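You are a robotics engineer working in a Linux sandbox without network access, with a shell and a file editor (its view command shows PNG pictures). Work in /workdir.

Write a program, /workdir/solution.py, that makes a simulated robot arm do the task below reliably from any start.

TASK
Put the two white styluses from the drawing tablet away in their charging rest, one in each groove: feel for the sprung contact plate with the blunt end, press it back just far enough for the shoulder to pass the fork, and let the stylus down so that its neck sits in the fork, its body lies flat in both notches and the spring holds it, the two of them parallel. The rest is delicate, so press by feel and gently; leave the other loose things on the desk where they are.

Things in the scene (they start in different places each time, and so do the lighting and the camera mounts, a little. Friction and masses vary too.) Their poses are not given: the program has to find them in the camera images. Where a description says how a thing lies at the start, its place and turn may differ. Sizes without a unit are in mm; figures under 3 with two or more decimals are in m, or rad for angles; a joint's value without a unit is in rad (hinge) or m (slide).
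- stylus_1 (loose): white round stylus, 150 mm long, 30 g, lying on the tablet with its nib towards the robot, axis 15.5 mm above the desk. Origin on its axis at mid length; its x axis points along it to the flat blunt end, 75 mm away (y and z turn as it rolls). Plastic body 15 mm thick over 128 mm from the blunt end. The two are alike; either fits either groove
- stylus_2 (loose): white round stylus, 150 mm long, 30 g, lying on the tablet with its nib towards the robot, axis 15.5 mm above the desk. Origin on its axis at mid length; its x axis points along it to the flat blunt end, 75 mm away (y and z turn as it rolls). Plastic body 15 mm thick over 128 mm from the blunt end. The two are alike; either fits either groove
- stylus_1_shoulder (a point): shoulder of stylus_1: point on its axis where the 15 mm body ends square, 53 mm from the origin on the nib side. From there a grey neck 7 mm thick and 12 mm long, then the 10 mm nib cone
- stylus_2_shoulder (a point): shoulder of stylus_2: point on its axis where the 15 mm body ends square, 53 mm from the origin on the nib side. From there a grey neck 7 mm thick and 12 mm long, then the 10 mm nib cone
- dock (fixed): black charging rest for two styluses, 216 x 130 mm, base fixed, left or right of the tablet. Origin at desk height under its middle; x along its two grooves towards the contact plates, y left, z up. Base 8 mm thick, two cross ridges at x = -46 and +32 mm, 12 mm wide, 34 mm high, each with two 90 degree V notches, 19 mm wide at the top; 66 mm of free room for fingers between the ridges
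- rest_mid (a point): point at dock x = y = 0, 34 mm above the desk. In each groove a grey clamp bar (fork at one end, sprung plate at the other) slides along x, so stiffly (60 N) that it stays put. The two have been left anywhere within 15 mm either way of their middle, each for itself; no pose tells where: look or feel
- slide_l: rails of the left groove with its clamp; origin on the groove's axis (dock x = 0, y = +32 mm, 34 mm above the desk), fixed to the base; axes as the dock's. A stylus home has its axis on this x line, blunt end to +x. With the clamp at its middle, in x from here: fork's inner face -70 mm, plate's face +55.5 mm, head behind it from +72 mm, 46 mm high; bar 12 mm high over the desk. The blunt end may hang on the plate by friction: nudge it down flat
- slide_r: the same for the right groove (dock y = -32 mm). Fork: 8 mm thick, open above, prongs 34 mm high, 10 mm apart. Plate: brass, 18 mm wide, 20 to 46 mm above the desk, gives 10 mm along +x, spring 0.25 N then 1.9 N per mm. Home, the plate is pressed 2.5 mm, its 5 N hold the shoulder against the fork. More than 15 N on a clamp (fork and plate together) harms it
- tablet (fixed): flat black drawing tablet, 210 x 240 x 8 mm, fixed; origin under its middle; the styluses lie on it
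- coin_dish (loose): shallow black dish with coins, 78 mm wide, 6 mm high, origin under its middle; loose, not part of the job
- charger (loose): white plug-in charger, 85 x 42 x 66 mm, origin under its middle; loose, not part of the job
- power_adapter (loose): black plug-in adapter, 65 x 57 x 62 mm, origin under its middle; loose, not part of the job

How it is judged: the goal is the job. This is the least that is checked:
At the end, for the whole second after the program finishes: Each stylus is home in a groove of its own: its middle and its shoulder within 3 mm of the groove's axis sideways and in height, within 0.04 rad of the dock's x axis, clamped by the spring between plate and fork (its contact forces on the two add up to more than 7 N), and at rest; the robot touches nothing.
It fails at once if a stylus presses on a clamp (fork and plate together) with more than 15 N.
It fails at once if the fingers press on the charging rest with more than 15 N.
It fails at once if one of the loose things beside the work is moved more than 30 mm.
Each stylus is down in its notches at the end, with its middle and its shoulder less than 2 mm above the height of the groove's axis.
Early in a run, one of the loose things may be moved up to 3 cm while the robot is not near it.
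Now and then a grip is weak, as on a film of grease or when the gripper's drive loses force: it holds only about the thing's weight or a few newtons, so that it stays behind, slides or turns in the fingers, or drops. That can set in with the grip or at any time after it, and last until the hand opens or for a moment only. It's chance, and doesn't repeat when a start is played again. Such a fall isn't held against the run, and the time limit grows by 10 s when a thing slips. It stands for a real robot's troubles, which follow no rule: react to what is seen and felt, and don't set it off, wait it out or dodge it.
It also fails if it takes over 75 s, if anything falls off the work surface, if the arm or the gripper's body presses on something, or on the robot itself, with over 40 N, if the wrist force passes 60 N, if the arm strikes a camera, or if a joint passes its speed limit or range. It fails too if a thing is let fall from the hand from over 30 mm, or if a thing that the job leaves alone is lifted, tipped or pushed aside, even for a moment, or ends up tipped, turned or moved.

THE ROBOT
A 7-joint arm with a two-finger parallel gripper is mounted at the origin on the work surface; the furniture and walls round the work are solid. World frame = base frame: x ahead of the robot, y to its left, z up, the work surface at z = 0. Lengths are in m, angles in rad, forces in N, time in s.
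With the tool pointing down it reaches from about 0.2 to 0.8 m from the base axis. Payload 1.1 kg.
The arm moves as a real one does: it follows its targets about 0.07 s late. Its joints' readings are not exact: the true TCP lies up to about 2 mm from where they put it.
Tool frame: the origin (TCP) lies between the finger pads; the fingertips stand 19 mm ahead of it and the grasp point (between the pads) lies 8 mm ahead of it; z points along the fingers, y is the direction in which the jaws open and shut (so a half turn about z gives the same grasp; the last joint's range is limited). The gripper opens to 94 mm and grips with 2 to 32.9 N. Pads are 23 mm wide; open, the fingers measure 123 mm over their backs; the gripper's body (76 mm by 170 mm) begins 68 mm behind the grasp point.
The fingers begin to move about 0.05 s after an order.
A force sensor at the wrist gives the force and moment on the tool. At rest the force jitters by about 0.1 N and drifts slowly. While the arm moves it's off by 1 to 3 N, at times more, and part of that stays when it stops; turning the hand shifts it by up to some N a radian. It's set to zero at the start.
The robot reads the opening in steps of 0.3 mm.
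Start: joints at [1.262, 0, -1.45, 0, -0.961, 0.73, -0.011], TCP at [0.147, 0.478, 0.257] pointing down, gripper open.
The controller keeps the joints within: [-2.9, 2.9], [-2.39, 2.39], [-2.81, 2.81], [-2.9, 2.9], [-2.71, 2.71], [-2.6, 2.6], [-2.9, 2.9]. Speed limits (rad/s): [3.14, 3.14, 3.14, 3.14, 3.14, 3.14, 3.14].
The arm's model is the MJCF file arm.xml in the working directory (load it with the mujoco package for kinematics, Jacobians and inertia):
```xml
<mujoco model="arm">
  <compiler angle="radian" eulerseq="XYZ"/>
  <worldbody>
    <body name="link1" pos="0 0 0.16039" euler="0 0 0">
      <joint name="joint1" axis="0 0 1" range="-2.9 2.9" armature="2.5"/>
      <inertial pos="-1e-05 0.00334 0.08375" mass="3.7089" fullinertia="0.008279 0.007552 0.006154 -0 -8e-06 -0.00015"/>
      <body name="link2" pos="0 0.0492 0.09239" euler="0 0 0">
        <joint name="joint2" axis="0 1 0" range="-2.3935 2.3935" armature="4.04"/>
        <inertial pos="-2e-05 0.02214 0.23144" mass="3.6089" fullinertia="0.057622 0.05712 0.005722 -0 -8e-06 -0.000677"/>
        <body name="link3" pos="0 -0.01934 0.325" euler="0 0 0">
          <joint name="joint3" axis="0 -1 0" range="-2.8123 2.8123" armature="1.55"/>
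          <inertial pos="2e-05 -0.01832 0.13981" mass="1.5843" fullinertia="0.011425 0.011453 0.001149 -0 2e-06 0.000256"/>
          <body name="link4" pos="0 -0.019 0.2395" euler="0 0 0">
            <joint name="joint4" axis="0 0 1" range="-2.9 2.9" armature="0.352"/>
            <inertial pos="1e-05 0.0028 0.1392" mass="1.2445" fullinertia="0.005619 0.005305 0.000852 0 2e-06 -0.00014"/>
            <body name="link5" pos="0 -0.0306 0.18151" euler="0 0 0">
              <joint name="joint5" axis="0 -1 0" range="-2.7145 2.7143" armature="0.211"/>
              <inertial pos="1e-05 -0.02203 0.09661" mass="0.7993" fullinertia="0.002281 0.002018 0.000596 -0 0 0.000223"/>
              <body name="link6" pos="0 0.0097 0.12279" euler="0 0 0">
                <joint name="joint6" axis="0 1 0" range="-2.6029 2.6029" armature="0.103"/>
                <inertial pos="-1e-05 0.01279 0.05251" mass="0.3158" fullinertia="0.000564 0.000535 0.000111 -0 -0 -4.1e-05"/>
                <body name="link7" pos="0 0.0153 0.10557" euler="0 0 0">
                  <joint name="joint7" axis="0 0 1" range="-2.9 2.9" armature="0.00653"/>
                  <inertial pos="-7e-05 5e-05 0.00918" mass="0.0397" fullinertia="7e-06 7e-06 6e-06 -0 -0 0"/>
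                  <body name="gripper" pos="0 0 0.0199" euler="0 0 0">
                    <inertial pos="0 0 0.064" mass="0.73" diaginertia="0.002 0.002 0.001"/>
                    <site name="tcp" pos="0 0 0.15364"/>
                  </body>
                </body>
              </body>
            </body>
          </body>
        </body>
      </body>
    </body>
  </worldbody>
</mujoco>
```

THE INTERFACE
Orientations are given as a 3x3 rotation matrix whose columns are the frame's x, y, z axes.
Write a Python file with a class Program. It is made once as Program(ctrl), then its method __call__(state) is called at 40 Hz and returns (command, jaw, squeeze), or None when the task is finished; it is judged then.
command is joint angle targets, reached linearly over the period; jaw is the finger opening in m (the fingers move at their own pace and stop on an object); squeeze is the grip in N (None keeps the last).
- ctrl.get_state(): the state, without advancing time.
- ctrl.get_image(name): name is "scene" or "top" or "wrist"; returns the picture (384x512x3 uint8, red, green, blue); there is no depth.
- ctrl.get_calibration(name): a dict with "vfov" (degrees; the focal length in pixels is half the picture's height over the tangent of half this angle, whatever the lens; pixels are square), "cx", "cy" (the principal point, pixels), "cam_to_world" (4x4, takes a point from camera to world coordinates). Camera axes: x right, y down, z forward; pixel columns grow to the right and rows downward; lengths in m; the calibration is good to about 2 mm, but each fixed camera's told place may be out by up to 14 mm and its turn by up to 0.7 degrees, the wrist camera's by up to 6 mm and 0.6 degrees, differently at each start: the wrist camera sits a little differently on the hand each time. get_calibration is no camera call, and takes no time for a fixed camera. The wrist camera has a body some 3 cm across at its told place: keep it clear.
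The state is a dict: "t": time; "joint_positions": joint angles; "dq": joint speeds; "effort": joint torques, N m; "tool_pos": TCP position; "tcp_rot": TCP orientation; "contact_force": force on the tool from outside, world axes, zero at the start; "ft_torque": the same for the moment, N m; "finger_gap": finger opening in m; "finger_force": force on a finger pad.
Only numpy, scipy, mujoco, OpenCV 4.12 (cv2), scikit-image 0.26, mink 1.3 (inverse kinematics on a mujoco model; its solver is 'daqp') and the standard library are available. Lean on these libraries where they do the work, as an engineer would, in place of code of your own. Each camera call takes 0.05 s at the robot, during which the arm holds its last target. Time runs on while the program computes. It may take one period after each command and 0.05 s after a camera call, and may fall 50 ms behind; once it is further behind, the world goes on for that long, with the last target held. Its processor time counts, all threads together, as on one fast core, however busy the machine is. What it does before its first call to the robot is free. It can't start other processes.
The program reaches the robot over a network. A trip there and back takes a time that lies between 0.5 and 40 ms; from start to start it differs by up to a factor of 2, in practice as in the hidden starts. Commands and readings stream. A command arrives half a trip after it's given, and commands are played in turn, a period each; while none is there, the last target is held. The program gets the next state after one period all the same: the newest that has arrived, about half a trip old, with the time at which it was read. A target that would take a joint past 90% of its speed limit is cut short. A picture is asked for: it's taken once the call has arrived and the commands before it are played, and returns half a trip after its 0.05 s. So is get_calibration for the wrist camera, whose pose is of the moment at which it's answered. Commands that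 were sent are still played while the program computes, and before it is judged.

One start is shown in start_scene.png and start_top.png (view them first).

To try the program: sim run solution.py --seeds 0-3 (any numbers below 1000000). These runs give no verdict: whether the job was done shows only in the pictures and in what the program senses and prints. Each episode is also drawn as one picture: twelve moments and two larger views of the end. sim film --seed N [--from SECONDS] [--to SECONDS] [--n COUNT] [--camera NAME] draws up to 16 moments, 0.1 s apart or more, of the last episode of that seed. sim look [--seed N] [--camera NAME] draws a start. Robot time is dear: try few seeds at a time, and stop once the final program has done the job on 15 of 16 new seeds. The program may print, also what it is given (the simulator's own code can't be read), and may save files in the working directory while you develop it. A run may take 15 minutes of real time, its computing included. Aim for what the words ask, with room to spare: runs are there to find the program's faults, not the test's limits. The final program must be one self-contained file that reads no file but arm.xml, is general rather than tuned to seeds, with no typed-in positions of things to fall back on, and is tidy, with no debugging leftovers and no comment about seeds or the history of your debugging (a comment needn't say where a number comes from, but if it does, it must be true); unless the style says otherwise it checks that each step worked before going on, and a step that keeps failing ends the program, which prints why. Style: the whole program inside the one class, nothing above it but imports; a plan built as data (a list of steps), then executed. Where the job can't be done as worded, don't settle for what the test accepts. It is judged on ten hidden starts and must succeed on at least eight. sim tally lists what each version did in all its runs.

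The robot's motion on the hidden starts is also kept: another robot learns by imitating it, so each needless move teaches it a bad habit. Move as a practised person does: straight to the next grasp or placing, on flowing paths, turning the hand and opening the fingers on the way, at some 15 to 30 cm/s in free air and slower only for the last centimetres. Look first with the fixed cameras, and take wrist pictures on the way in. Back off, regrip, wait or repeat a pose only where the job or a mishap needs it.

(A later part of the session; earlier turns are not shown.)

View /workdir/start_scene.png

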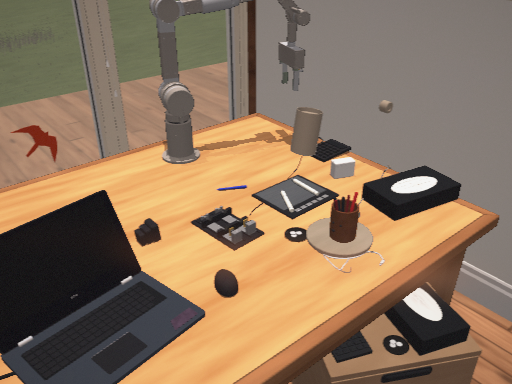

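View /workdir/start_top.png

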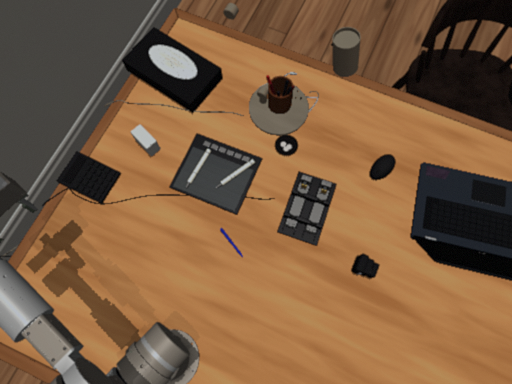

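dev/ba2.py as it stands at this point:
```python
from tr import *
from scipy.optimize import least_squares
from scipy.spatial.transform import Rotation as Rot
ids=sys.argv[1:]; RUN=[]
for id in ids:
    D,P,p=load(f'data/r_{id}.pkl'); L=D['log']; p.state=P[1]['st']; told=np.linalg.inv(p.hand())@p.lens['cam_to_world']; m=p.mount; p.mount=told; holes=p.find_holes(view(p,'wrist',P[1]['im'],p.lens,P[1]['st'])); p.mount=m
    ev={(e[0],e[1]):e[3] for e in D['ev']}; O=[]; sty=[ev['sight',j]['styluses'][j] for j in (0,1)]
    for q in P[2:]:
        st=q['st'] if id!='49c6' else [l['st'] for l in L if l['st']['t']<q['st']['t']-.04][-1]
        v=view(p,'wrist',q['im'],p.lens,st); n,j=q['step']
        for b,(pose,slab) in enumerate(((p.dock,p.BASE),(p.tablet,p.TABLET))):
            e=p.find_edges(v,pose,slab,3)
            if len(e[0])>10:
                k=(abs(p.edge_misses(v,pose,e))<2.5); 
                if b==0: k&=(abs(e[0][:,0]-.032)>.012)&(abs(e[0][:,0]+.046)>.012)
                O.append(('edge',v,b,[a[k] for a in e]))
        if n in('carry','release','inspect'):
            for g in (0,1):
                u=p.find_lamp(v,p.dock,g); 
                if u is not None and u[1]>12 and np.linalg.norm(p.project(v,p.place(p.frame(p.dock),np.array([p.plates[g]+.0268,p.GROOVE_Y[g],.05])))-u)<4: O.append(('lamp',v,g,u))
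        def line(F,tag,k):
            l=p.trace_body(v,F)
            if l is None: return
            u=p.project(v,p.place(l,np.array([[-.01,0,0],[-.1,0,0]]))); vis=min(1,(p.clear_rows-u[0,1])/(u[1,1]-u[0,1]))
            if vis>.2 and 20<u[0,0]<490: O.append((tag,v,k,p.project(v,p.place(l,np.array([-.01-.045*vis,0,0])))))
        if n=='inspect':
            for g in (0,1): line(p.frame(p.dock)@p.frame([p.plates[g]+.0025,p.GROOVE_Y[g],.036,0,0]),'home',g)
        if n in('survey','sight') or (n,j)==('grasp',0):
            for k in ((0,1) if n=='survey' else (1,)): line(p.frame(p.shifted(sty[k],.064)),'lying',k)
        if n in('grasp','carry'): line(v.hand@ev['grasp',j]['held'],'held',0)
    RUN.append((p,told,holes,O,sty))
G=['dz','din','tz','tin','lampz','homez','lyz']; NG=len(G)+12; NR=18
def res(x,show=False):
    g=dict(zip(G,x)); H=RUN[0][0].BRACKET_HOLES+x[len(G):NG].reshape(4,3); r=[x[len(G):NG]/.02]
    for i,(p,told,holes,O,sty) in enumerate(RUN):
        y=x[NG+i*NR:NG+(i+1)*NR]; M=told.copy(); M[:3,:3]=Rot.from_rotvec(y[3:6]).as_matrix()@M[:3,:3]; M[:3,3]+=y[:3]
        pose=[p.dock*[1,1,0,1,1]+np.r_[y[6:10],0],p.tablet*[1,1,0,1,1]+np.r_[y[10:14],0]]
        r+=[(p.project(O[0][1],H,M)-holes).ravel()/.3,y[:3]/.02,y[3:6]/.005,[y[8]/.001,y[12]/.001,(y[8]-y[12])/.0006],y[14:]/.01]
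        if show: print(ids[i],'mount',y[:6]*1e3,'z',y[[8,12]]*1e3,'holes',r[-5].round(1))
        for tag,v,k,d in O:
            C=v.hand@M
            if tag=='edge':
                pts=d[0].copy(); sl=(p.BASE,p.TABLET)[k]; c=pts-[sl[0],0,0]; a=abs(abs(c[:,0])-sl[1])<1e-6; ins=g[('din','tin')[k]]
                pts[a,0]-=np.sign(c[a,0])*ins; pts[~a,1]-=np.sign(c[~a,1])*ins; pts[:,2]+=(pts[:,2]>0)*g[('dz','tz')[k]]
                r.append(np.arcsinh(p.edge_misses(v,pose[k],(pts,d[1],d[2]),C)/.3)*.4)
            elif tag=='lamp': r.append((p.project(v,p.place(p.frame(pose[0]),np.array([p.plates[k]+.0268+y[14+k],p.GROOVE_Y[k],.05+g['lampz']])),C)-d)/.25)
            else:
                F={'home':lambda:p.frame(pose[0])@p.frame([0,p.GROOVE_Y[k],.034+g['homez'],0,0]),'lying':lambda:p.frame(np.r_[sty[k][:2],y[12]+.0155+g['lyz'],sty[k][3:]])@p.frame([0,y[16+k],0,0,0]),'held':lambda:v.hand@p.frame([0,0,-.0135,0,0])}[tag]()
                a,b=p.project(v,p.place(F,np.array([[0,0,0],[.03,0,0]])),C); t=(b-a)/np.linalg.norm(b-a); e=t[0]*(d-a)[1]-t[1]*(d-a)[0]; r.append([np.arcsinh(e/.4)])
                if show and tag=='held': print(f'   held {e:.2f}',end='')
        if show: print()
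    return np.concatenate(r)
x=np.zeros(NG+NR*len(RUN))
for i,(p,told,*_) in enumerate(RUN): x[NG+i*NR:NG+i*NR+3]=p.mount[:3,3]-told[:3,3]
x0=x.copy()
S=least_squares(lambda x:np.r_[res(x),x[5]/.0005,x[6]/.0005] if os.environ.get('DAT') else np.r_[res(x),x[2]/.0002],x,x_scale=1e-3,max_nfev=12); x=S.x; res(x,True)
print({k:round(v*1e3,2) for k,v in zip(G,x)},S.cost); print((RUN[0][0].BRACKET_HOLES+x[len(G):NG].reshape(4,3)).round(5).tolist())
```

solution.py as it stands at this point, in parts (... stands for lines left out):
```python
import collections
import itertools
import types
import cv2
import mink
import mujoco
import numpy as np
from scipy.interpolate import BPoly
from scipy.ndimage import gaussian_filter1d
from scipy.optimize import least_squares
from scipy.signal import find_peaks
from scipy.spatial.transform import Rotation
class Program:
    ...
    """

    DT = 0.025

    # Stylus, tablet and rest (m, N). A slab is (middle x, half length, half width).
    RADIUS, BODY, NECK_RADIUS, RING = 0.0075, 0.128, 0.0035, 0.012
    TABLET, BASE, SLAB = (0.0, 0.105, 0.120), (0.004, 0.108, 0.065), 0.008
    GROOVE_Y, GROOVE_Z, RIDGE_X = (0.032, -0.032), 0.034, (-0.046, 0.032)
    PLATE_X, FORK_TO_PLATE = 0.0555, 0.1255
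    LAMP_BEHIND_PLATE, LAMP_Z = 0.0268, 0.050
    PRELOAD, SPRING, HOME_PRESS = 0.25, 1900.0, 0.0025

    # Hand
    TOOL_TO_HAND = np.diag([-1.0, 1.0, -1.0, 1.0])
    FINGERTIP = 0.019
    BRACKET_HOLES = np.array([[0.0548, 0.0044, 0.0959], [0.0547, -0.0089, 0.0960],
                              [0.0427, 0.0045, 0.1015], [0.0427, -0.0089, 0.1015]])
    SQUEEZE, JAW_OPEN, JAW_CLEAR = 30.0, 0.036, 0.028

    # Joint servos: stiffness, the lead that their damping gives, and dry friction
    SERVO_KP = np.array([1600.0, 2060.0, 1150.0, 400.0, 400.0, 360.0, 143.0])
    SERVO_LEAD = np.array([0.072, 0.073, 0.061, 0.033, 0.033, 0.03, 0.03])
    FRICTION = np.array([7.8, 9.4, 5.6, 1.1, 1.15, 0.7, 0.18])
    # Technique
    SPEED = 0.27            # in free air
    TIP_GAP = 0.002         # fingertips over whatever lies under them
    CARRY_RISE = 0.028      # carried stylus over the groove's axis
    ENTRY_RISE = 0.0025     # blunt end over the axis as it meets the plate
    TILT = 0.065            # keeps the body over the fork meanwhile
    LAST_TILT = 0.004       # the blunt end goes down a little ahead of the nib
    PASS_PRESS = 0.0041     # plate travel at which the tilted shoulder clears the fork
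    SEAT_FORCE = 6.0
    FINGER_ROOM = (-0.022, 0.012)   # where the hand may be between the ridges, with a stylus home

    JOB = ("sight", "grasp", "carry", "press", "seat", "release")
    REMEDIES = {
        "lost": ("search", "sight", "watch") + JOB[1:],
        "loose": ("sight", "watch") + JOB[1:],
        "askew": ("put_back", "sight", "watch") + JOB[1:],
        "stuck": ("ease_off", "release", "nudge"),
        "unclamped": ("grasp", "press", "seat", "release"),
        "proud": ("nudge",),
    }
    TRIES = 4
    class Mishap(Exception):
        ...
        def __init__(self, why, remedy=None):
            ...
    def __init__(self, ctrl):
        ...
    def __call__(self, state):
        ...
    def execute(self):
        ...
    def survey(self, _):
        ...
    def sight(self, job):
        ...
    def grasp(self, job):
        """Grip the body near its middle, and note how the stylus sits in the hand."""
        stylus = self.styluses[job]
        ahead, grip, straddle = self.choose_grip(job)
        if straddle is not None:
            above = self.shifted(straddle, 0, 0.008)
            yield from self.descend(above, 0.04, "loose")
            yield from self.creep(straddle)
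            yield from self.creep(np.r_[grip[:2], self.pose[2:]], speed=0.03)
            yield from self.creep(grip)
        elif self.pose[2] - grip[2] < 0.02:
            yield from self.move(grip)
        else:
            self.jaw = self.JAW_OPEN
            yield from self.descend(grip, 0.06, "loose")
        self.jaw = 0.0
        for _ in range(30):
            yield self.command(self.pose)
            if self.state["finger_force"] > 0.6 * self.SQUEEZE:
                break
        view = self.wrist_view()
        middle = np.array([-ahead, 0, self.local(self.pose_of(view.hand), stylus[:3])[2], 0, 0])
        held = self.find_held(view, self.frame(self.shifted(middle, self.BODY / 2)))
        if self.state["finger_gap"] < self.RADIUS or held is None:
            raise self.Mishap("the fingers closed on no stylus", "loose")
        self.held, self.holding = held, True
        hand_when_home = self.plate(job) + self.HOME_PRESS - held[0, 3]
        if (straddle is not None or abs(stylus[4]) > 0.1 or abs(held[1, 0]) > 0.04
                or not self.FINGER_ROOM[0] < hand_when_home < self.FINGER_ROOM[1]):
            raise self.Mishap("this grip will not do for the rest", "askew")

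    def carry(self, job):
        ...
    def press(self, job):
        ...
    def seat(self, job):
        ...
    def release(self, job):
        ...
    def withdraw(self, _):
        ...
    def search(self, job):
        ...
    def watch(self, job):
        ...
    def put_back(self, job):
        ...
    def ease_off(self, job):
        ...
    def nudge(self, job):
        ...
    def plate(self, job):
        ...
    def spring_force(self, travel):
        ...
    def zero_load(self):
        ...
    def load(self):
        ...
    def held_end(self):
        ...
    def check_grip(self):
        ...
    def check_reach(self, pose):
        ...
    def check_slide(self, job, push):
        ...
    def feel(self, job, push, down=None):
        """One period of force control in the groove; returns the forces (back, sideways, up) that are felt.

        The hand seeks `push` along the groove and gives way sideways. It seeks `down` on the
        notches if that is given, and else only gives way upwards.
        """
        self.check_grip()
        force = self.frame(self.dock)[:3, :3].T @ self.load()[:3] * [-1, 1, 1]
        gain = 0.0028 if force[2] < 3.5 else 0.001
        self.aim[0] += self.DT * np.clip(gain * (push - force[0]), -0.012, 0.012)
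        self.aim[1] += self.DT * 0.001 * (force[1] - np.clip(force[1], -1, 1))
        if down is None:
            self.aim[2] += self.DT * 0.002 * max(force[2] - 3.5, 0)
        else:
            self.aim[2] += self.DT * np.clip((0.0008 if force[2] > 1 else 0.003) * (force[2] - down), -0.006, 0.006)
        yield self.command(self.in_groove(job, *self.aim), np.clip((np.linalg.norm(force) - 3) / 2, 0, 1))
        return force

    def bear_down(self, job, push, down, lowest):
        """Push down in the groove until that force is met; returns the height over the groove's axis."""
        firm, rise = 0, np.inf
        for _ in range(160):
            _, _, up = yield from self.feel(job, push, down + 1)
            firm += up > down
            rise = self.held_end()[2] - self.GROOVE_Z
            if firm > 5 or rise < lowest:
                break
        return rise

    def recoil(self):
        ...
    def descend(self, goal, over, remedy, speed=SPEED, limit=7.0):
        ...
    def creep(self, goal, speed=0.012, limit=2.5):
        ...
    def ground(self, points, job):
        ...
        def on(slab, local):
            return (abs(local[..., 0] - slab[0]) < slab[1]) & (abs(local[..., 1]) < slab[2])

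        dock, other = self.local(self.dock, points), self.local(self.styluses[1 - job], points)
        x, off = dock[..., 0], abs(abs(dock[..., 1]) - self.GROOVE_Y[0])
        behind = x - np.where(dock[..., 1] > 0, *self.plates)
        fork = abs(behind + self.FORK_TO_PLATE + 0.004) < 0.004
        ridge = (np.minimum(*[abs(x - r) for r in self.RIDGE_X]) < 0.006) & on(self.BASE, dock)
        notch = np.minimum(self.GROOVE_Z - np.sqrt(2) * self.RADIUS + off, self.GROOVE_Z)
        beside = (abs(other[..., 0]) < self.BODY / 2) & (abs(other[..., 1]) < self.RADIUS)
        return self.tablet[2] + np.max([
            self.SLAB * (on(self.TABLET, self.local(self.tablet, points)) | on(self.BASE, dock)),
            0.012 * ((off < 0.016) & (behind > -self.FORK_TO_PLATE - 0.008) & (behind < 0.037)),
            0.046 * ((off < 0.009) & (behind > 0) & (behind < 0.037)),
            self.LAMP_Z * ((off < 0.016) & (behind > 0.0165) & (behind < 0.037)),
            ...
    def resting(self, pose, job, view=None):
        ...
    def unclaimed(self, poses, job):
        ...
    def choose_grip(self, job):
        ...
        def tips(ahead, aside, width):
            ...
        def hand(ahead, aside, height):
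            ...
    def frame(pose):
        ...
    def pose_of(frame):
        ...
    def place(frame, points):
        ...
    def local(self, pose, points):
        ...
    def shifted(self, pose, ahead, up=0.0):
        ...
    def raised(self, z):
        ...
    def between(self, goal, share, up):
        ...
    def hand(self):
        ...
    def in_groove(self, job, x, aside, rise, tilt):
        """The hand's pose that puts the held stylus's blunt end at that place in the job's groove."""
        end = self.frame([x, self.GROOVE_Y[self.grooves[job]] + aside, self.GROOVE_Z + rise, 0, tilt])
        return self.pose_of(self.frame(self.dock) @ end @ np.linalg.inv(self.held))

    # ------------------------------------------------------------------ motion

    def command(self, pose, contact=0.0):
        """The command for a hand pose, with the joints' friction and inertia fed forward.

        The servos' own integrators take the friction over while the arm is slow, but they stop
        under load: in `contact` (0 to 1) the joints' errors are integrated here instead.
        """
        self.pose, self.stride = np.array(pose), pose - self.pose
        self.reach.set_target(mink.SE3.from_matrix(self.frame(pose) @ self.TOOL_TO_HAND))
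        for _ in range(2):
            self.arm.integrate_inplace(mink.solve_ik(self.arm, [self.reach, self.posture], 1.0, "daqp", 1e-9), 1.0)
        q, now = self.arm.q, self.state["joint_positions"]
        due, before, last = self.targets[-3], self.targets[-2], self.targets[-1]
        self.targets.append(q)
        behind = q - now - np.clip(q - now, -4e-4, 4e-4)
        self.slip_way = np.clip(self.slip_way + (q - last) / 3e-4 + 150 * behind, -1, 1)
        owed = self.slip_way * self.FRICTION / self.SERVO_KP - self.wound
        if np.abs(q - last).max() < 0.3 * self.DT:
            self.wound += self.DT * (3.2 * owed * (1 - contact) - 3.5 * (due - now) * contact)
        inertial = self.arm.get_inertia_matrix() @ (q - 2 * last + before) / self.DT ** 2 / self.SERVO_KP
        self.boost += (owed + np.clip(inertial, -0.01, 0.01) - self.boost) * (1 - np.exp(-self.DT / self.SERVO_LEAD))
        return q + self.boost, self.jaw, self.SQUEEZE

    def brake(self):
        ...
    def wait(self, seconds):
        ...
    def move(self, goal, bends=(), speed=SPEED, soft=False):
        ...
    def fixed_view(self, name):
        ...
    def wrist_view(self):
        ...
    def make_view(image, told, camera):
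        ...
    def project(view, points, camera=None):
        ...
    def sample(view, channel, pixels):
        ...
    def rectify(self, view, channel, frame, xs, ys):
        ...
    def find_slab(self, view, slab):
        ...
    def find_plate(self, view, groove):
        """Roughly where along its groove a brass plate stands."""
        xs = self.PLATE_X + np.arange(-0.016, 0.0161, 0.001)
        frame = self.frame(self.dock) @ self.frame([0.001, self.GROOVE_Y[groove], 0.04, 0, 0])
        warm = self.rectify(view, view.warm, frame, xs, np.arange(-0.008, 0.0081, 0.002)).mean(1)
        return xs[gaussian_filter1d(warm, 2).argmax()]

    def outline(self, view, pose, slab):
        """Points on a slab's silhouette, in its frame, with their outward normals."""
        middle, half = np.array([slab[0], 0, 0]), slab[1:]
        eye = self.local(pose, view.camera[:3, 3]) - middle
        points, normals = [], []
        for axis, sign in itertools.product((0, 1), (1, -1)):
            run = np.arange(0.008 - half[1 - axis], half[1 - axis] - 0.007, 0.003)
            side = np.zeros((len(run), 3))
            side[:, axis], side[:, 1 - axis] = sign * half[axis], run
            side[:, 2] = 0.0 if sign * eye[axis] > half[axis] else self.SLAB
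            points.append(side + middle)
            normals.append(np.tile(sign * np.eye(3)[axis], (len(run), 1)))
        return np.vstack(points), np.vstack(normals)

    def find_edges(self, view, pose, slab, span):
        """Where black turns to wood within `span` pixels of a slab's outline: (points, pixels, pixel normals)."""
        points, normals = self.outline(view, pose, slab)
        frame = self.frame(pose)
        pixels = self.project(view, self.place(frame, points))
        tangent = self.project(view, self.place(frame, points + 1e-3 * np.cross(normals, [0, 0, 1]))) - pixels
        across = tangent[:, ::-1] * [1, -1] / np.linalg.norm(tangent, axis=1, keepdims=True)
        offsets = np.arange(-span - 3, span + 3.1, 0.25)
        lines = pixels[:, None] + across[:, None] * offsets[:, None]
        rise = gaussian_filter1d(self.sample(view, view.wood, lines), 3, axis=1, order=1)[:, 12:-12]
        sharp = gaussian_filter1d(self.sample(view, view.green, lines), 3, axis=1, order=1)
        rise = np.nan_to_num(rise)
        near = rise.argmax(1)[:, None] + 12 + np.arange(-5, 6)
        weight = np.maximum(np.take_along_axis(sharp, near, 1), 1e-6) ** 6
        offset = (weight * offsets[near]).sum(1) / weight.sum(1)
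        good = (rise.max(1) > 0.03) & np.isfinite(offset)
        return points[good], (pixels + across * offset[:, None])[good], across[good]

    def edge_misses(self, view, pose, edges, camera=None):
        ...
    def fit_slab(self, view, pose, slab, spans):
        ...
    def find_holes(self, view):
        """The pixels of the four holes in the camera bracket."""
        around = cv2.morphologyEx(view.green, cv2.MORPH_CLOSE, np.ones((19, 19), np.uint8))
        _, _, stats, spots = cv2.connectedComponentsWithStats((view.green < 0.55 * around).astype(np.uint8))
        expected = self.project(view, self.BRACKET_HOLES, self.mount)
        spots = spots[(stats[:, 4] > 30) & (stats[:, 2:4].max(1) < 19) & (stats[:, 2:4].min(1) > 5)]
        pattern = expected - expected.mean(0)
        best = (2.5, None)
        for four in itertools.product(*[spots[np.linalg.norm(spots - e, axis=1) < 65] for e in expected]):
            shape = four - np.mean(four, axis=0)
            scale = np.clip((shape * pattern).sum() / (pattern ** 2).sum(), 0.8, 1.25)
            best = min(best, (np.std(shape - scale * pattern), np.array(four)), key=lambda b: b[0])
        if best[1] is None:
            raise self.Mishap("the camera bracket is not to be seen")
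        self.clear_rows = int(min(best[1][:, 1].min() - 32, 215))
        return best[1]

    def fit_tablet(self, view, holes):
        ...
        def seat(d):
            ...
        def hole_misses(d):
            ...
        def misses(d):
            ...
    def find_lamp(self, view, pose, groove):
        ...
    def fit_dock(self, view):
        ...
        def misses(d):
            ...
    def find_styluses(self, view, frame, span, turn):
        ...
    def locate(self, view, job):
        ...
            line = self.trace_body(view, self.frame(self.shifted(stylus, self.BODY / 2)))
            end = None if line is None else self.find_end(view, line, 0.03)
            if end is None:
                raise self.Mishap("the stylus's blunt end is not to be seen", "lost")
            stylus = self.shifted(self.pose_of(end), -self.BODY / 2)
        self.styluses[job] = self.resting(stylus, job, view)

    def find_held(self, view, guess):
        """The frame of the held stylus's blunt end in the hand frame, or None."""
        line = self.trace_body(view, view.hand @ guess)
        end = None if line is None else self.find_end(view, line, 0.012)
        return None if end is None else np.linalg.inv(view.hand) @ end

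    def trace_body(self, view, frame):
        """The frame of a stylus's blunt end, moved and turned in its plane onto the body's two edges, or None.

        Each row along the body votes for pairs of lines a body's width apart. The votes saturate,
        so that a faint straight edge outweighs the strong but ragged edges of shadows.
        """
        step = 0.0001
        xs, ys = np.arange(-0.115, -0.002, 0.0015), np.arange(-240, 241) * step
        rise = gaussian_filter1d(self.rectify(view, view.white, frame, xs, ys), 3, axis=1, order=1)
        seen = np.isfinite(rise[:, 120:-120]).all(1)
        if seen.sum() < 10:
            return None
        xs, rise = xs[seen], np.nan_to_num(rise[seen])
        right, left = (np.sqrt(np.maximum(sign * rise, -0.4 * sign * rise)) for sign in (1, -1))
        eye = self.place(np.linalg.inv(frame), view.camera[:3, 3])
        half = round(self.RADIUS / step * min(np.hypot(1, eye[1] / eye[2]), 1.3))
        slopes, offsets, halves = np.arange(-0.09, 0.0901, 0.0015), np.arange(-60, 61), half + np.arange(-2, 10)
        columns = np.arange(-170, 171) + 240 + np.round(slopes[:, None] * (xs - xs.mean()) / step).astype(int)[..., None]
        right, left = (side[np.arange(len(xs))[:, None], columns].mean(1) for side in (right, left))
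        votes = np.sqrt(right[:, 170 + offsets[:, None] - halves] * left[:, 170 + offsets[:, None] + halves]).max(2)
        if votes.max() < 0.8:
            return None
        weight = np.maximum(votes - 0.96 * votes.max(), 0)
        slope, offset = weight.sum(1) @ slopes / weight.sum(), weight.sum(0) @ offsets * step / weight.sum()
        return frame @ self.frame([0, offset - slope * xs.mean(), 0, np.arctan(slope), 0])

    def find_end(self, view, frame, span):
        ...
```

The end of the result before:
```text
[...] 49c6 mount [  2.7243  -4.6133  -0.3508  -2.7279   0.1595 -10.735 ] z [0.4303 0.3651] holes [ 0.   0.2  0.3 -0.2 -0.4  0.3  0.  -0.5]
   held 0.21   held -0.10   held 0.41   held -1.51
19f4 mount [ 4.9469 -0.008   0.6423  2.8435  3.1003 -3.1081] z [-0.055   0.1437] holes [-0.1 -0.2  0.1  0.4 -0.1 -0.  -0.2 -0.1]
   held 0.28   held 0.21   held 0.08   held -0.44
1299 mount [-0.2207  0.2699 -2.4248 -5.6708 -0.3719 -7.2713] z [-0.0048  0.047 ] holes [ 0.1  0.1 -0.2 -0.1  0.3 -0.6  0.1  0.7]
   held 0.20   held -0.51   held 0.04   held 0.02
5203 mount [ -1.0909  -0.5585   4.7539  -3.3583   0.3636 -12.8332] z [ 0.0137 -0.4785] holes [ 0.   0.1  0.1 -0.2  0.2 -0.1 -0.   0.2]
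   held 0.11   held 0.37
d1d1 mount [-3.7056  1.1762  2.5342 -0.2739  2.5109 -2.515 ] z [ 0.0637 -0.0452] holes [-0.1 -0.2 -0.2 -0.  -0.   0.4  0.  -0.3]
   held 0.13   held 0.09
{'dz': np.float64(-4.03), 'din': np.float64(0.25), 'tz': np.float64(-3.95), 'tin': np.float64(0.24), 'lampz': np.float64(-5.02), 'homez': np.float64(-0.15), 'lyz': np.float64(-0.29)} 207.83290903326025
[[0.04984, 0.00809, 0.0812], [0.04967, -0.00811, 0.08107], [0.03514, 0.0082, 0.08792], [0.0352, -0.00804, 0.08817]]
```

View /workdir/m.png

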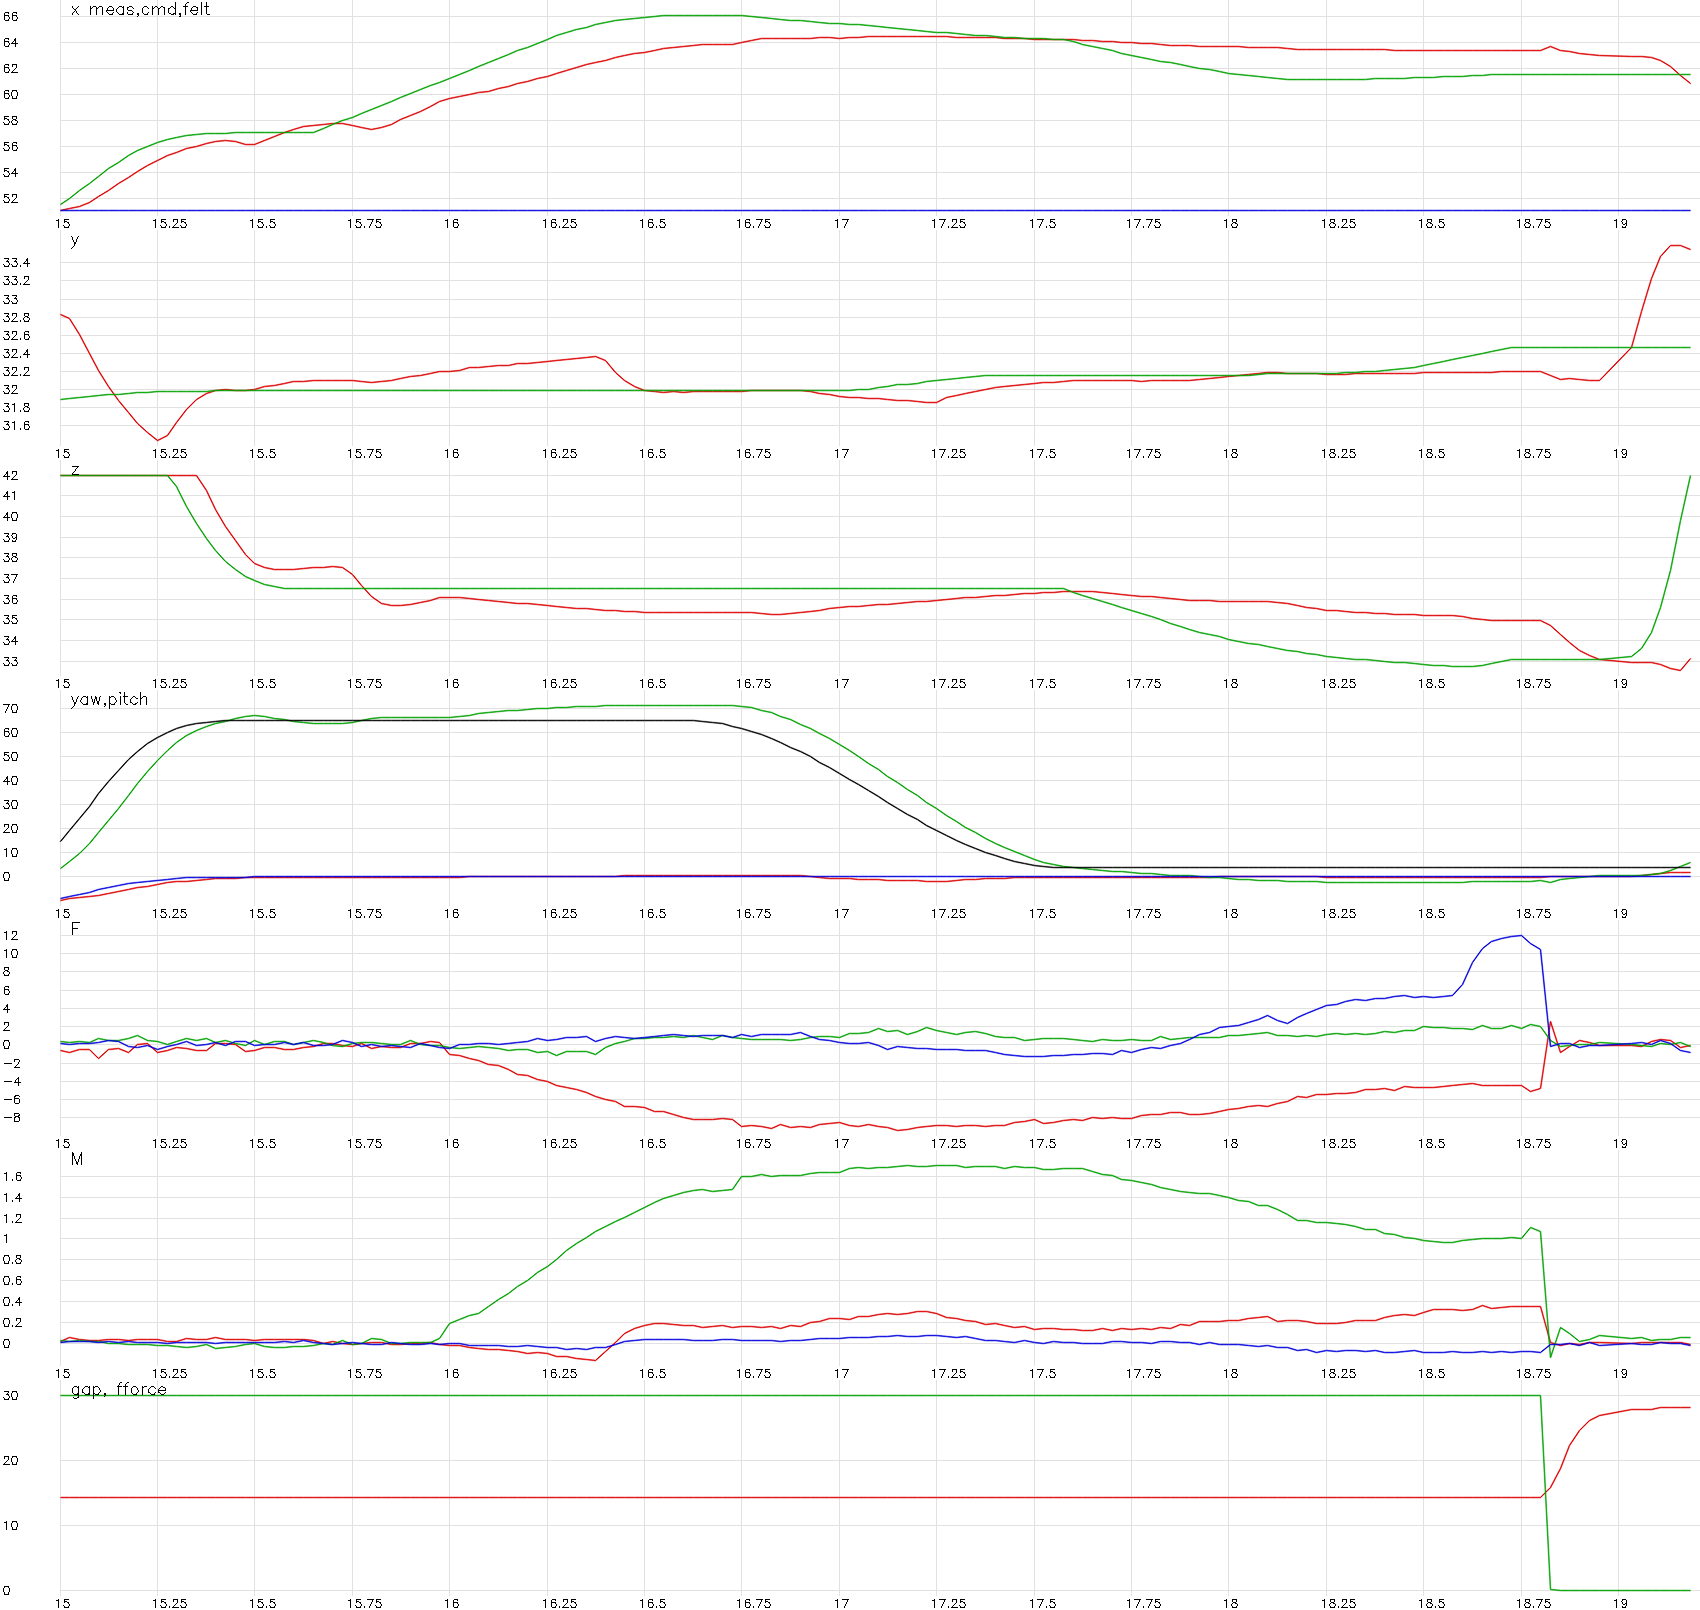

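```bash
cd /workdir; python - <<'E'
s=open('solution.py').read()
def between(a,b,new):
    global s
    i=s.index(a); j=s.index(b,i) if b else len(s); s=s[:i]+new+s[j:]
def rep(a,b):
    global s
    assert s.count(a)==1,(s.count(a),a); s=s.replace(a,b)
between("    BRACKET_HOLES","    SQUEEZE",'''    BRACKET_HOLES = np.array([[0.04984, 0.00809, 0.08120], [0.04967, -0.00811, 0.08107],
                              [0.03514, 0.00820, 0.08792], [0.03520, -0.00804, 0.08817]])
''')
rep("0.0268, 0.050","0.0268, 0.0455")
between("    def outline(","    def find_edges",'''    def outline(self, slab):
        """Points round a slab at half its height, where its rounded edge shows, with their outward normals."""
        middle, half = np.array([slab[0], 0, self.SLAB / 2]), slab[1:]
        points, normals = [], []
        for axis, sign in itertools.product((0, 1), (1, -1)):
            run = np.arange(0.008 - half[1 - axis], half[1 - axis] - 0.007, 0.003)
            normal = sign * np.eye(3)[axis]
            points.append(middle + normal * half[axis] + run[:, None] * np.eye(3)[1 - axis])
            normals.append(np.tile(normal, (len(run), 1)))
        return np.vstack(points), np.vstack(normals)

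''')
rep("self.outline(view, pose, slab)","self.outline(slab)")
open('solution.py','w').write(s)
b=open('dev/ba2.py').read()
b=b.replace("pts[a,0]-=np.sign(c[a,0])*ins; pts[~a,1]-=np.sign(c[~a,1])*ins;","eye=p.local(pose[k],C[:3,3])-pts; ins=ins-g['r']*(np.hypot(1,np.where(a,eye[:,0],eye[:,1])/eye[:,2])-1); pts[a,0]-=np.sign(c[a,0])*ins[a]; pts[~a,1]-=np.sign(c[~a,1])*ins[~a];").replace("'lyz']; NG","'lyz','r']; NG").replace(".05+g['lampz']",".0455+g['lampz']").replace("p.GROOVE_Y[g],.05]","p.GROOVE_Y[g],.049]").replace("x[5]/.0005,x[6]/.0005]","x[5]/.0002,x[6]/.0002,x[7]/float(os.environ['DAT'])]").replace("e=p.find_edges(v,pose,slab,3)","pose=pose+[0,0,.003,0,0]; e=p.find_edges(v,pose,slab,3)").replace("u=p.find_lamp(v,p.dock,g)","u=p.find_lamp(v,p.dock+[0,0,.004,0,0],g)")
open('dev/ba2.py','w').write(b)
E
cd dev; export OMP_NUM_THREADS=1; (DAT=1e-6 python ba2.py 49c6 19f4 1299 5203 d1d1 > o1 &  DAT=1 python ba2.py 49c6 19f4 1299 5203 d1d1 > o2; wait); grep -v held o1 o2
```

```text
o1:49c6 mount [  4.2225  -4.784   -0.0416  -3.2021   0.9182 -10.4634] z [ 0.2312 -0.27  ] holes [-0.1  0.1  0.3 -0.2 -0.3  0.4  0.3 -0.4]
o1:19f4 mount [ 6.543  -0.0499  0.9919  3.4043  3.8139 -3.4313] z [-0.2548  0.2029] holes [-0.2 -0.3  0.2  0.5 -0.1 -0.1 -0.1 -0.1]
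o1:1299 mount [ 1.1255  0.2644 -2.2205 -5.4205  0.4054 -7.3511] z [-0.1904 -0.1164] holes [-0.  -0.2 -0.1 -0.4  0.1 -0.7  0.2  0.6]
o1:5203 mount [  0.3636  -0.6548   5.3331  -2.3209   2.4141 -12.601 ] z [ 0.1275 -0.5742] holes [ 0.1  0.2 -0.  -0.1  0.3 -0.1 -0.2  0.2]
o1:d1d1 mount [-2.4596  1.1938  3.1121  0.0225  2.6486 -2.5163] z [0.1686 0.3001] holes [ 0.1  0.1 -0.3  0.1  0.1  0.5 -0.2 -0.4]
o1:{'dz': np.float64(-0.41), 'din': np.float64(-0.09), 'tz': np.float64(-1.09), 'tin': np.float64(-0.47), 'lampz': np.float64(-0.09), 'homez': np.float64(0.06), 'lyz': np.float64(-0.08), 'r': np.float64(0.0)} 384.6117399598644
o1:[[0.05025, 0.00879, 0.07923], [0.05012, -0.00813, 0.07921], [0.03478, 0.00896, 0.08613], [0.03493, -0.00807, 0.0865]]
o2:49c6 mount [  2.7665  -4.5634   0.0176  -2.9472   0.3012 -10.5584] z [0.3773 0.2565] holes [-0.1  0.2  0.3 -0.2 -0.4  0.3  0.1 -0.5]
o2:19f4 mount [ 4.9106 -0.0309  0.9242  2.8238  3.3871 -3.1364] z [-0.0903 -0.0704] holes [-0.2 -0.5  0.3  0.2 -0.2  0.1  0.1 -0.1]
o2:1299 mount [-0.0994  0.1776 -1.9635 -4.9268 -0.4556 -7.4171] z [ 0.0232 -0.102 ] holes [ 0.3  0.4 -0.4  0.2  0.4 -0.7 -0.1  0.7]
o2:5203 mount [ -0.9626  -0.6153   5.058   -2.8946   0.6724 -12.6833] z [-0.0636 -0.2059] holes [ 0.1  0.1  0.  -0.1  0.2 -0.1 -0.1  0.2]
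o2:d1d1 mount [-3.5601  1.0845  2.8366  0.3509  2.8462 -2.6557] z [-0.0223 -0.135 ] holes [-0.1 -0.3 -0.1 -0.1 -0.1  0.4  0.1 -0.3]
o2:{'dz': np.float64(-1.2), 'din': np.float64(0.03), 'tz': np.float64(-0.95), 'tin': np.float64(0.04), 'lampz': np.float64(-0.13), 'homez': np.float64(0.06), 'lyz': np.float64(-0.06), 'r': np.float64(4.32)} 252.37691359557854
o2:[[0.05026, 0.00779, 0.08241], [0.0501, -0.00814, 0.08229], [0.03576, 0.00792, 0.08898], [0.03584, -0.00807, 0.08924]]
```

```bash
cd /workdir; python - <<'E'
s=open('solution.py').read()
def between(a,b,new):
    global s
    i=s.index(a); j=s.index(b,i) if b else len(s); s=s[:i]+new+s[j:]
def rep(a,b):
    global s
    assert s.count(a)==1,(s.count(a),a); s=s.replace(a,b)
between("    BRACKET_HOLES","    SQUEEZE",'''    BRACKET_HOLES = np.array([[0.05026, 0.00779, 0.08241], [0.05010, -0.00814, 0.08229],
                              [0.03576, 0.00792, 0.08898], [0.03584, -0.00807, 0.08924]])
''')
rep("    GROOVE_Y, GROOVE_Z","    RIM_Z, RIM_RADIUS = 0.003, 0.0043\n    GROOVE_Y, GROOVE_Z")
between("    def outline(","    def find_edges",'''    def outline(self, view, pose, slab):
        """Points where a slab's rounded rim is seen to end, in its frame, with their outward normals."""
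        middle, half = np.array([slab[0], 0, self.RIM_Z]), slab[1:]
        eye = self.local(pose, view.camera[:3, 3]) - middle
        points, normals = [], []
        for axis, sign in itertools.product((0, 1), (1, -1)):
            run = np.arange(0.008 - half[1 - axis], half[1 - axis] - 0.007, 0.003)
            normal = sign * np.eye(3)[axis]
            bulge = self.RIM_RADIUS * (np.hypot(1, (eye @ normal - half[axis]) / eye[2]) - 1)
            points.append(middle + normal * (half[axis] + bulge) + run[:, None] * np.eye(3)[1 - axis])
            normals.append(np.tile(normal, (len(run), 1)))
        return np.vstack(points), np.vstack(normals)

''')
rep("self.outline(slab)","self.outline(view, pose, slab)")
rep("self.LAMP_Z * ((off < 0.016)","0.046 * ((off < 0.016)")
between("    def find_held(","    def trace_body",'''    def find_held(self, view, guess):
        """The frame of the held stylus's blunt end in the hand frame, or None.

        The pads align the stylus with the hand, so its short visible part is trusted little for its yaw.
        """
        line = self.trace_body(view, view.hand @ guess)
        end = None if line is None else self.find_end(view, line, 0.012)
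        if end is None:
            return None
        seen = self.shifted(self.pose_of(np.linalg.inv(view.hand) @ end), -0.02)
        if abs(seen[3]) > 0.06 or abs(seen[1]) > 0.003:
            return None
        seen[3] = 0.25 * np.clip(seen[3], -0.015, 0.015)
        return self.frame(self.shifted(seen, 0.02))

''')
rep('''        if self.state["finger_gap"] < self.RADIUS or held is None:
            raise self.Mishap("the fingers closed on no stylus", "loose")
        self.held, self.holding = held, True
        hand_when_home = self.plate(job) + self.HOME_PRESS - held[0, 3]
        if (straddle is not None or abs(stylus[4]) > 0.1 or abs(held[1, 0]) > 0.04
''','''        if self.state["finger_gap"] < self.RADIUS:
            raise self.Mishap("the fingers closed on nothing", "loose")
        self.held, self.holding = expected if held is None else held, True
        hand_when_home = self.plate(job) + self.HOME_PRESS - self.held[0, 3]
        if (held is None or straddle is not None or abs(stylus[4]) > 0.1
''')
rep('''        middle = np.array([-ahead, 0, self.local(self.pose_of(view.hand), stylus[:3])[2], 0, 0])
        held = self.find_held(view, self.frame(self.shifted(middle, self.BODY / 2)))
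''','''        expected = self.frame([self.BODY / 2 - ahead, 0, self.local(self.pose_of(view.hand), stylus[:3])[2], 0, 0])
        held = self.find_held(view, expected)
''')
rep("def command(self, pose, contact=0.0):","def command(self, pose, contact=0.0, blocked=False):")
rep('''        under load: in `contact` (0 to 1) the joints' errors are integrated here instead.
''','''        under load: in `contact` (0 to 1) the joints' errors are integrated here instead. While
        the hand is `blocked`, the friction's sign is kept, as turning it round would give a shove.
''')
rep('''        behind = q - now - np.clip(q - now, -4e-4, 4e-4)
        self.slip_way = np.clip(self.slip_way + (q - last) / 3e-4 + 150 * behind, -1, 1)
''','''        if not blocked:
            behind = q - now - np.clip(q - now, -4e-4, 4e-4)
            self.slip_way = np.clip(self.slip_way + (q - last) / 3e-4 + 150 * behind, -1, 1)
''')
rep("        yield self.command(self.in_groove(job, *self.aim), np.clip((np.linalg.norm(force) - 3) / 2, 0, 1))\n","        contact = np.clip((np.linalg.norm(force) - 3) / 2, 0, 1)\n        yield self.command(self.in_groove(job, *self.aim), contact, blocked=down is not None and 2.5 < force[2] and down > 2.5)\n")
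rep("if firm > 5 or","if firm > 2 or"); rep("push, down + 1)","push, down + 1.5)")
rep("SEAT_FORCE = 6.0","SEAT_FORCE = 5.0"); rep("PASS_PRESS = 0.0041","PASS_PRESS = 0.0039")
open('solution.py','w').write(s)
E
python dev/mk.py;  sim run dev/run.py --seeds 6-9; cd dev; python tr.py 4 v
```

```text
seed 6: ran (23.34 s, 0.38 s of it while the program computed)
  peaks (forces smoothed over 0.04 s; joint_speed as a share of its limit): {'wrist_N': 8.53, 'joint_speed': 0.18}
  printed:
    3.12 survey None mount [ 71.28  -6.03 129.21] tab [599.46 102.25  -0.57 163.96   0.  ] dock [ 618.35 -196.38   -0.57 -243.56    0.  ] pl [69.5 58.5]
    3.12 sight 0 [ 625.92   36.06   14.93 -296.7     0.  ]
    4.68 grasp 0 held [ 65.31  -0.15 -13.56   0.     0.  ] gap 14.5
    6.26 carry 0 dock [ 616.22 -196.27   -0.39 -244.83    0.  ] pl [67.56 57.21] held [ 65.37   0.1  -13.56  -1.87  -0.  ]
    8.06 press 0 end [ 60.89 -32.    35.37   0.17  70.43] felt-seen -0.01 F [-7.27  0.76  0.62] M [0.13 1.31 0.04]
    10.11 seat 0 end [ 60.52 -31.97  33.84  -0.09  -0.22] felt-seen 0.50 F [-5.59  1.18  5.97] M [ 0.21  1.13 -0.04]
    10.31 release 0 home [ 2.63 -0.26  0.   -3.39 -0.  ]
    12.31 sight 1 [609.27 153.96  14.93 163.92   0.  ]
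    13.38 grasp 1 held [ 68.79  -0.11 -13.26   0.95  -0.  ] gap 14.5
    15.18 carry 1 dock [ 616.49 -196.22   -0.24 -246.71    0.  ] pl [67.43 57.22] held [ 68.7    0.56 -13.26   0.61   0.  ]
    17.02 press 1 end [71.09 32.   35.4   0.03 70.92] felt-seen -0.07 F [-7.34  0.44  1.02] M [0.1  1.29 0.03]
    18.99 seat 1 end [70.57 31.74 34.2  -0.26 -0.17] felt-seen 0.21 F [-5.81  0.89  5.79] M [ 0.12  1.08 -0.02]
    19.19 release 1 home [ 2.55 -1.03  0.   -5.65 -0.  ]
    19.97 withdraw None 
    21.99 inspect None 
    id eb86
seed 7: ran (21.19 s, 1.14 s of it while the program computed)
  peaks (forces smoothed over 0.04 s; joint_speed as a share of its limit): {'wrist_N': 2.77, 'joint_speed': 0.46}
  printed:
    2.90 survey None mount [ 70.98 -10.24 132.42] tab [ 553.4   104.33   -0.76 -191.09    0.  ] dock [ 572.65 -208.5    -0.76  234.62    0.  ] pl [56.5 65.5]
    2.90 sight 0 [ 552.48   54.94   14.74 -391.63   -0.  ]
    'sight' failed: the stylus's blunt end is not to be seen
    3.66 search 0 [ 552.54   55.11   14.74 -362.42    0.  ]
    4.80 sight 0 [ 566.78   48.78   14.74 -361.83    0.  ]
    5.11 watch 0 [ 566.38   48.91   14.74 -360.59    0.  ]
    6.29 grasp 0 held [ 68.     0.   -13.89   0.     0.  ] gap 14.5
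    'grasp' failed: this grip will not do for the rest
    8.44 put_back 0 
    9.17 sight 0 [ 530.29   37.5    14.74 -191.09   -0.  ]
    'sight' failed: the stylus's blunt end is not to be seen
    10.09 search 0 [  626.21    72.97    14.74 -1761.89     0.  ]
    11.96 sight 0 [  634.66   106.72    22.1  -1752.43   119.43]
    12.21 watch 0 [  634.8    106.66    22.06 -1754.82   119.43]
    13.84 grasp 0 held [ 68.     0.   -13.89   0.     0.  ] gap 0.3
    'grasp' failed: the fingers closed on nothing
    14.64 sight 0 [  635.93   109.88    21.94 -1759.26   119.43]
    14.97 watch 0 [  635.7    110.02    21.79 -1757.27   114.5 ]
    16.67 grasp 0 held [ 68.     0.   -13.89   0.     0.  ] gap 0.3
    'grasp' failed: the fingers closed on nothing
    17.47 sight 0 [  635.7    109.78    21.75 -1756.76   114.5 ]
    18.10 watch 0 [  635.99   110.88    21.64 -1756.82   114.5 ]
    19.83 grasp 0 held [ 68.     0.   -13.89   0.     0.  ] gap 0.3
    Stopping: 'grasp' failed for good: the fingers closed on nothing
    id 9d24
seed 8: ran (23.39 s, 0.25 s of it while the program computed)
  peaks (forces smoothed over 0.04 s; joint_speed as a share of its limit): {'wrist_N': 10.8, 'joint_speed': 0.25}
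  printed:
    3.33 survey None mount [ 72.5  -10.38 132.2 ] tab [ 555.82 -120.84   -0.44   44.78    0.  ] dock [ 530.16  178.08   -0.44 -211.83    0.  ] pl [52.5 46.5]
    3.33 sight 0 [560.55 -55.21  15.06  91.78   0.  ]
    4.86 grasp 0 held [ 62.4   -0.43 -13.66  -0.63  -0.  ] gap 14.5
    6.48 carry 0 dock [ 527.69  177.81   -0.38 -206.09    0.  ] pl [52.5  45.46] held [ 62.49  -0.45 -13.66  -2.19  -0.  ]
    8.13 press 0 end [54.37 31.54 35.61  0.21 69.61] felt-seen -1.92 F [-7.45  0.54  0.29] M [0.1  1.31 0.02]
    10.28 seat 0 end [53.89 32.49 33.81  0.5   0.25] felt-seen -1.59 F [-5.91 -1.09  9.89] M [-0.17  1.12  0.02]
    10.48 release 0 home [ 0.67  0.46  0.    5.85 -0.  ]
    'release' failed: the spring does not hold the stylus
    11.41 grasp 0 held [ 62.96  -0.49 -13.7   -3.34  -0.  ] gap 14.2
    12.68 press 0 end [51.57 31.95 36.03  0.11 66.91] felt-seen -4.89 F [-7.78  0.56  3.78] M [ 0.1   1.66 -0.03]
    13.18 seat 0 end [52.47 32.92 38.97  4.34 30.94] felt-seen -2.14 F [-4.26 -2.37  2.9 ] M [-0.49  1.13  0.1 ]
    'seat' failed: the spring pushed the stylus back
    15.18 ease_off 0 end [38.15 32.68 41.68  0.72 33.52] felt-seen -17.01 F [-5.31  0.12  3.32] M [-0.01  1.28 -0.02]
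    15.38 release 0 home [-0.55  0.39  0.    5.67 -0.  ]
    'release' failed: the spring does not hold the stylus
    16.32 grasp 0 held [ 64.22  -0.19 -13.59   3.08  -0.  ] gap 14.2
    17.72 press 0 end [56.65 32.02 36.48 -0.17 64.95] felt-seen 4.17 F [-0.22  0.07  0.  ] M [ 0.01  0.   -0.  ]
    'press' failed: the stylus slides in the fingers
    18.14 ease_off 0 end [56.96 31.87 33.88 -0.01 40.93] felt-seen 4.45 F [-0.26 -0.16 -0.13] M [-0.01  0.02 -0.  ]
    18.34 release 0 home [-10.07   0.15   0.   -11.15  -0.  ]
    'release' failed: the spring does not hold the stylus
    19.27 grasp 0 held [ 62.14  -0.41 -13.84  -1.37   0.  ] gap 14.2
    20.79 press 0 end [54.5  31.51 35.66  0.11 69.25] felt-seen -1.70 F [-7.27 -0.54  1.08] M [-0.04  1.28 -0.02]
    21.47 seat 0 end [56.84 31.98 36.65 -0.38 22.14] felt-seen 2.63 F [-3.51 -0.11 -0.79] M [-0.04  0.76 -0.03]
    'seat' failed: the spring pushed the stylus back
    21.84 ease_off 0 end [56.34 34.12 37.64  3.16  6.84] felt-seen 4.33 F [ 0.67 -1.11  1.34] M [-0.19 -0.06  0.03]
    22.04 release 0 home [ -0.31   1.95   0.   -14.76  -0.  ]
    Stopping: 'release' failed for good: the spring does not hold the stylus
    id 660d
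seed 9: ran (24.23 s, 0.72 s of it while the program computed)
  peaks (forces smoothed over 0.04 s; joint_speed as a share of its limit): {'wrist_N': 8.51, 'joint_speed': 0.46}
  printed:
    3.45 survey None mount [ 71.9   -5.86 131.5 ] tab [ 533.84 -148.85   -0.03  114.41    0.  ] dock [532.4  171.59  -0.03 276.18   0.  ] pl [61.5 54.5]
    3.45 sight 0 [522.21 -84.22  15.47 511.73   0.  ]
    5.00 grasp 0 held [ 65.39  -0.35 -13.71  -1.48  -0.  ] gap 14.5
    6.67 carry 0 dock [528.95 171.8    0.05 286.92   0.  ] pl [60.75 52.21] held [ 65.47  -0.41 -13.71   1.13  -0.  ]
    8.45 press 0 end [64.28 31.72 35.44 -0.51 69.8 ] felt-seen -0.14 F [-7.23 -1.27  0.93] M [-0.26  1.28 -0.07]
    10.38 seat 0 end [63.97 31.68 34.01  0.31  0.41] felt-seen 0.10 F [-6.18  0.46  5.83] M [0.09 1.18 0.01]
    10.57 release 0 home [ 2.3   0.85  0.   38.15 -0.  ]
    12.70 sight 1 [ 541.7  -215.13   15.47 -110.28    0.  ]
    13.78 grasp 1 held [ 62.24  -0.35 -13.3   -0.36  -0.  ] gap 14.5
    15.70 carry 1 dock [528.83 171.7   -0.21 288.41   0.  ] pl [60.8  52.16] held [ 62.24  -0.35 -13.3   -0.36  -0.  ]
    'carry' failed: the stylus has shifted in the fingers
    18.23 put_back 1 
    18.98 sight 1 [515.92 -80.45  15.47 114.41  -0.  ]
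    'sight' failed: the stylus's blunt end is not to be seen
    19.90 search 1 [ 612.67 -152.25   15.47 1693.61    0.  ]
    21.77 sight 1 [ 612.67 -152.25   15.47 1693.61    0.  ]
    'sight' failed: the stylus's blunt end is not to be seen
    22.70 search 1 [  512.92   -79.48    15.47 -3010.37     0.  ]
    22.70 sight 1 [  512.92   -79.48    15.47 -3010.37     0.  ]
    Stopping: 'sight' failed for good: the stylus lies out of the arm's reach
    id 1865
seed 6 drawn, picture: /workdir/pics/film_18_6.png
seed 7 drawn, picture: /workdir/pics/film_18_7.png
seed 8 drawn, picture: /workdir/pics/film_18_8.png
seed 9 drawn, picture: /workdir/pics/film_18_9.png
4 run
9d24 g:-0.54,6 g:-0.10,0 g:-0.22,3 g:-0.43,4 no inspect
eb86 g:-0.13,1 c:-0.22,-33 g:-0.13,1 c:0.11,3  | g0 x 0.0 y -1.2 -0.7 z end/mid/sh 1.2 1.4 1.6 | g1 x 0.0 y -0.2 0.1 z end/mid/sh 0.9 1.0 1.1
1865 g:-0.43,-6 c:-0.03,27 g:-0.36,-2 c:0.97,-31 no inspect
660d g:-0.46,-2 c:-0.84,-20 g:-0.69,-12 g:-0.16,3 g:-0.49,-4 no inspect
```

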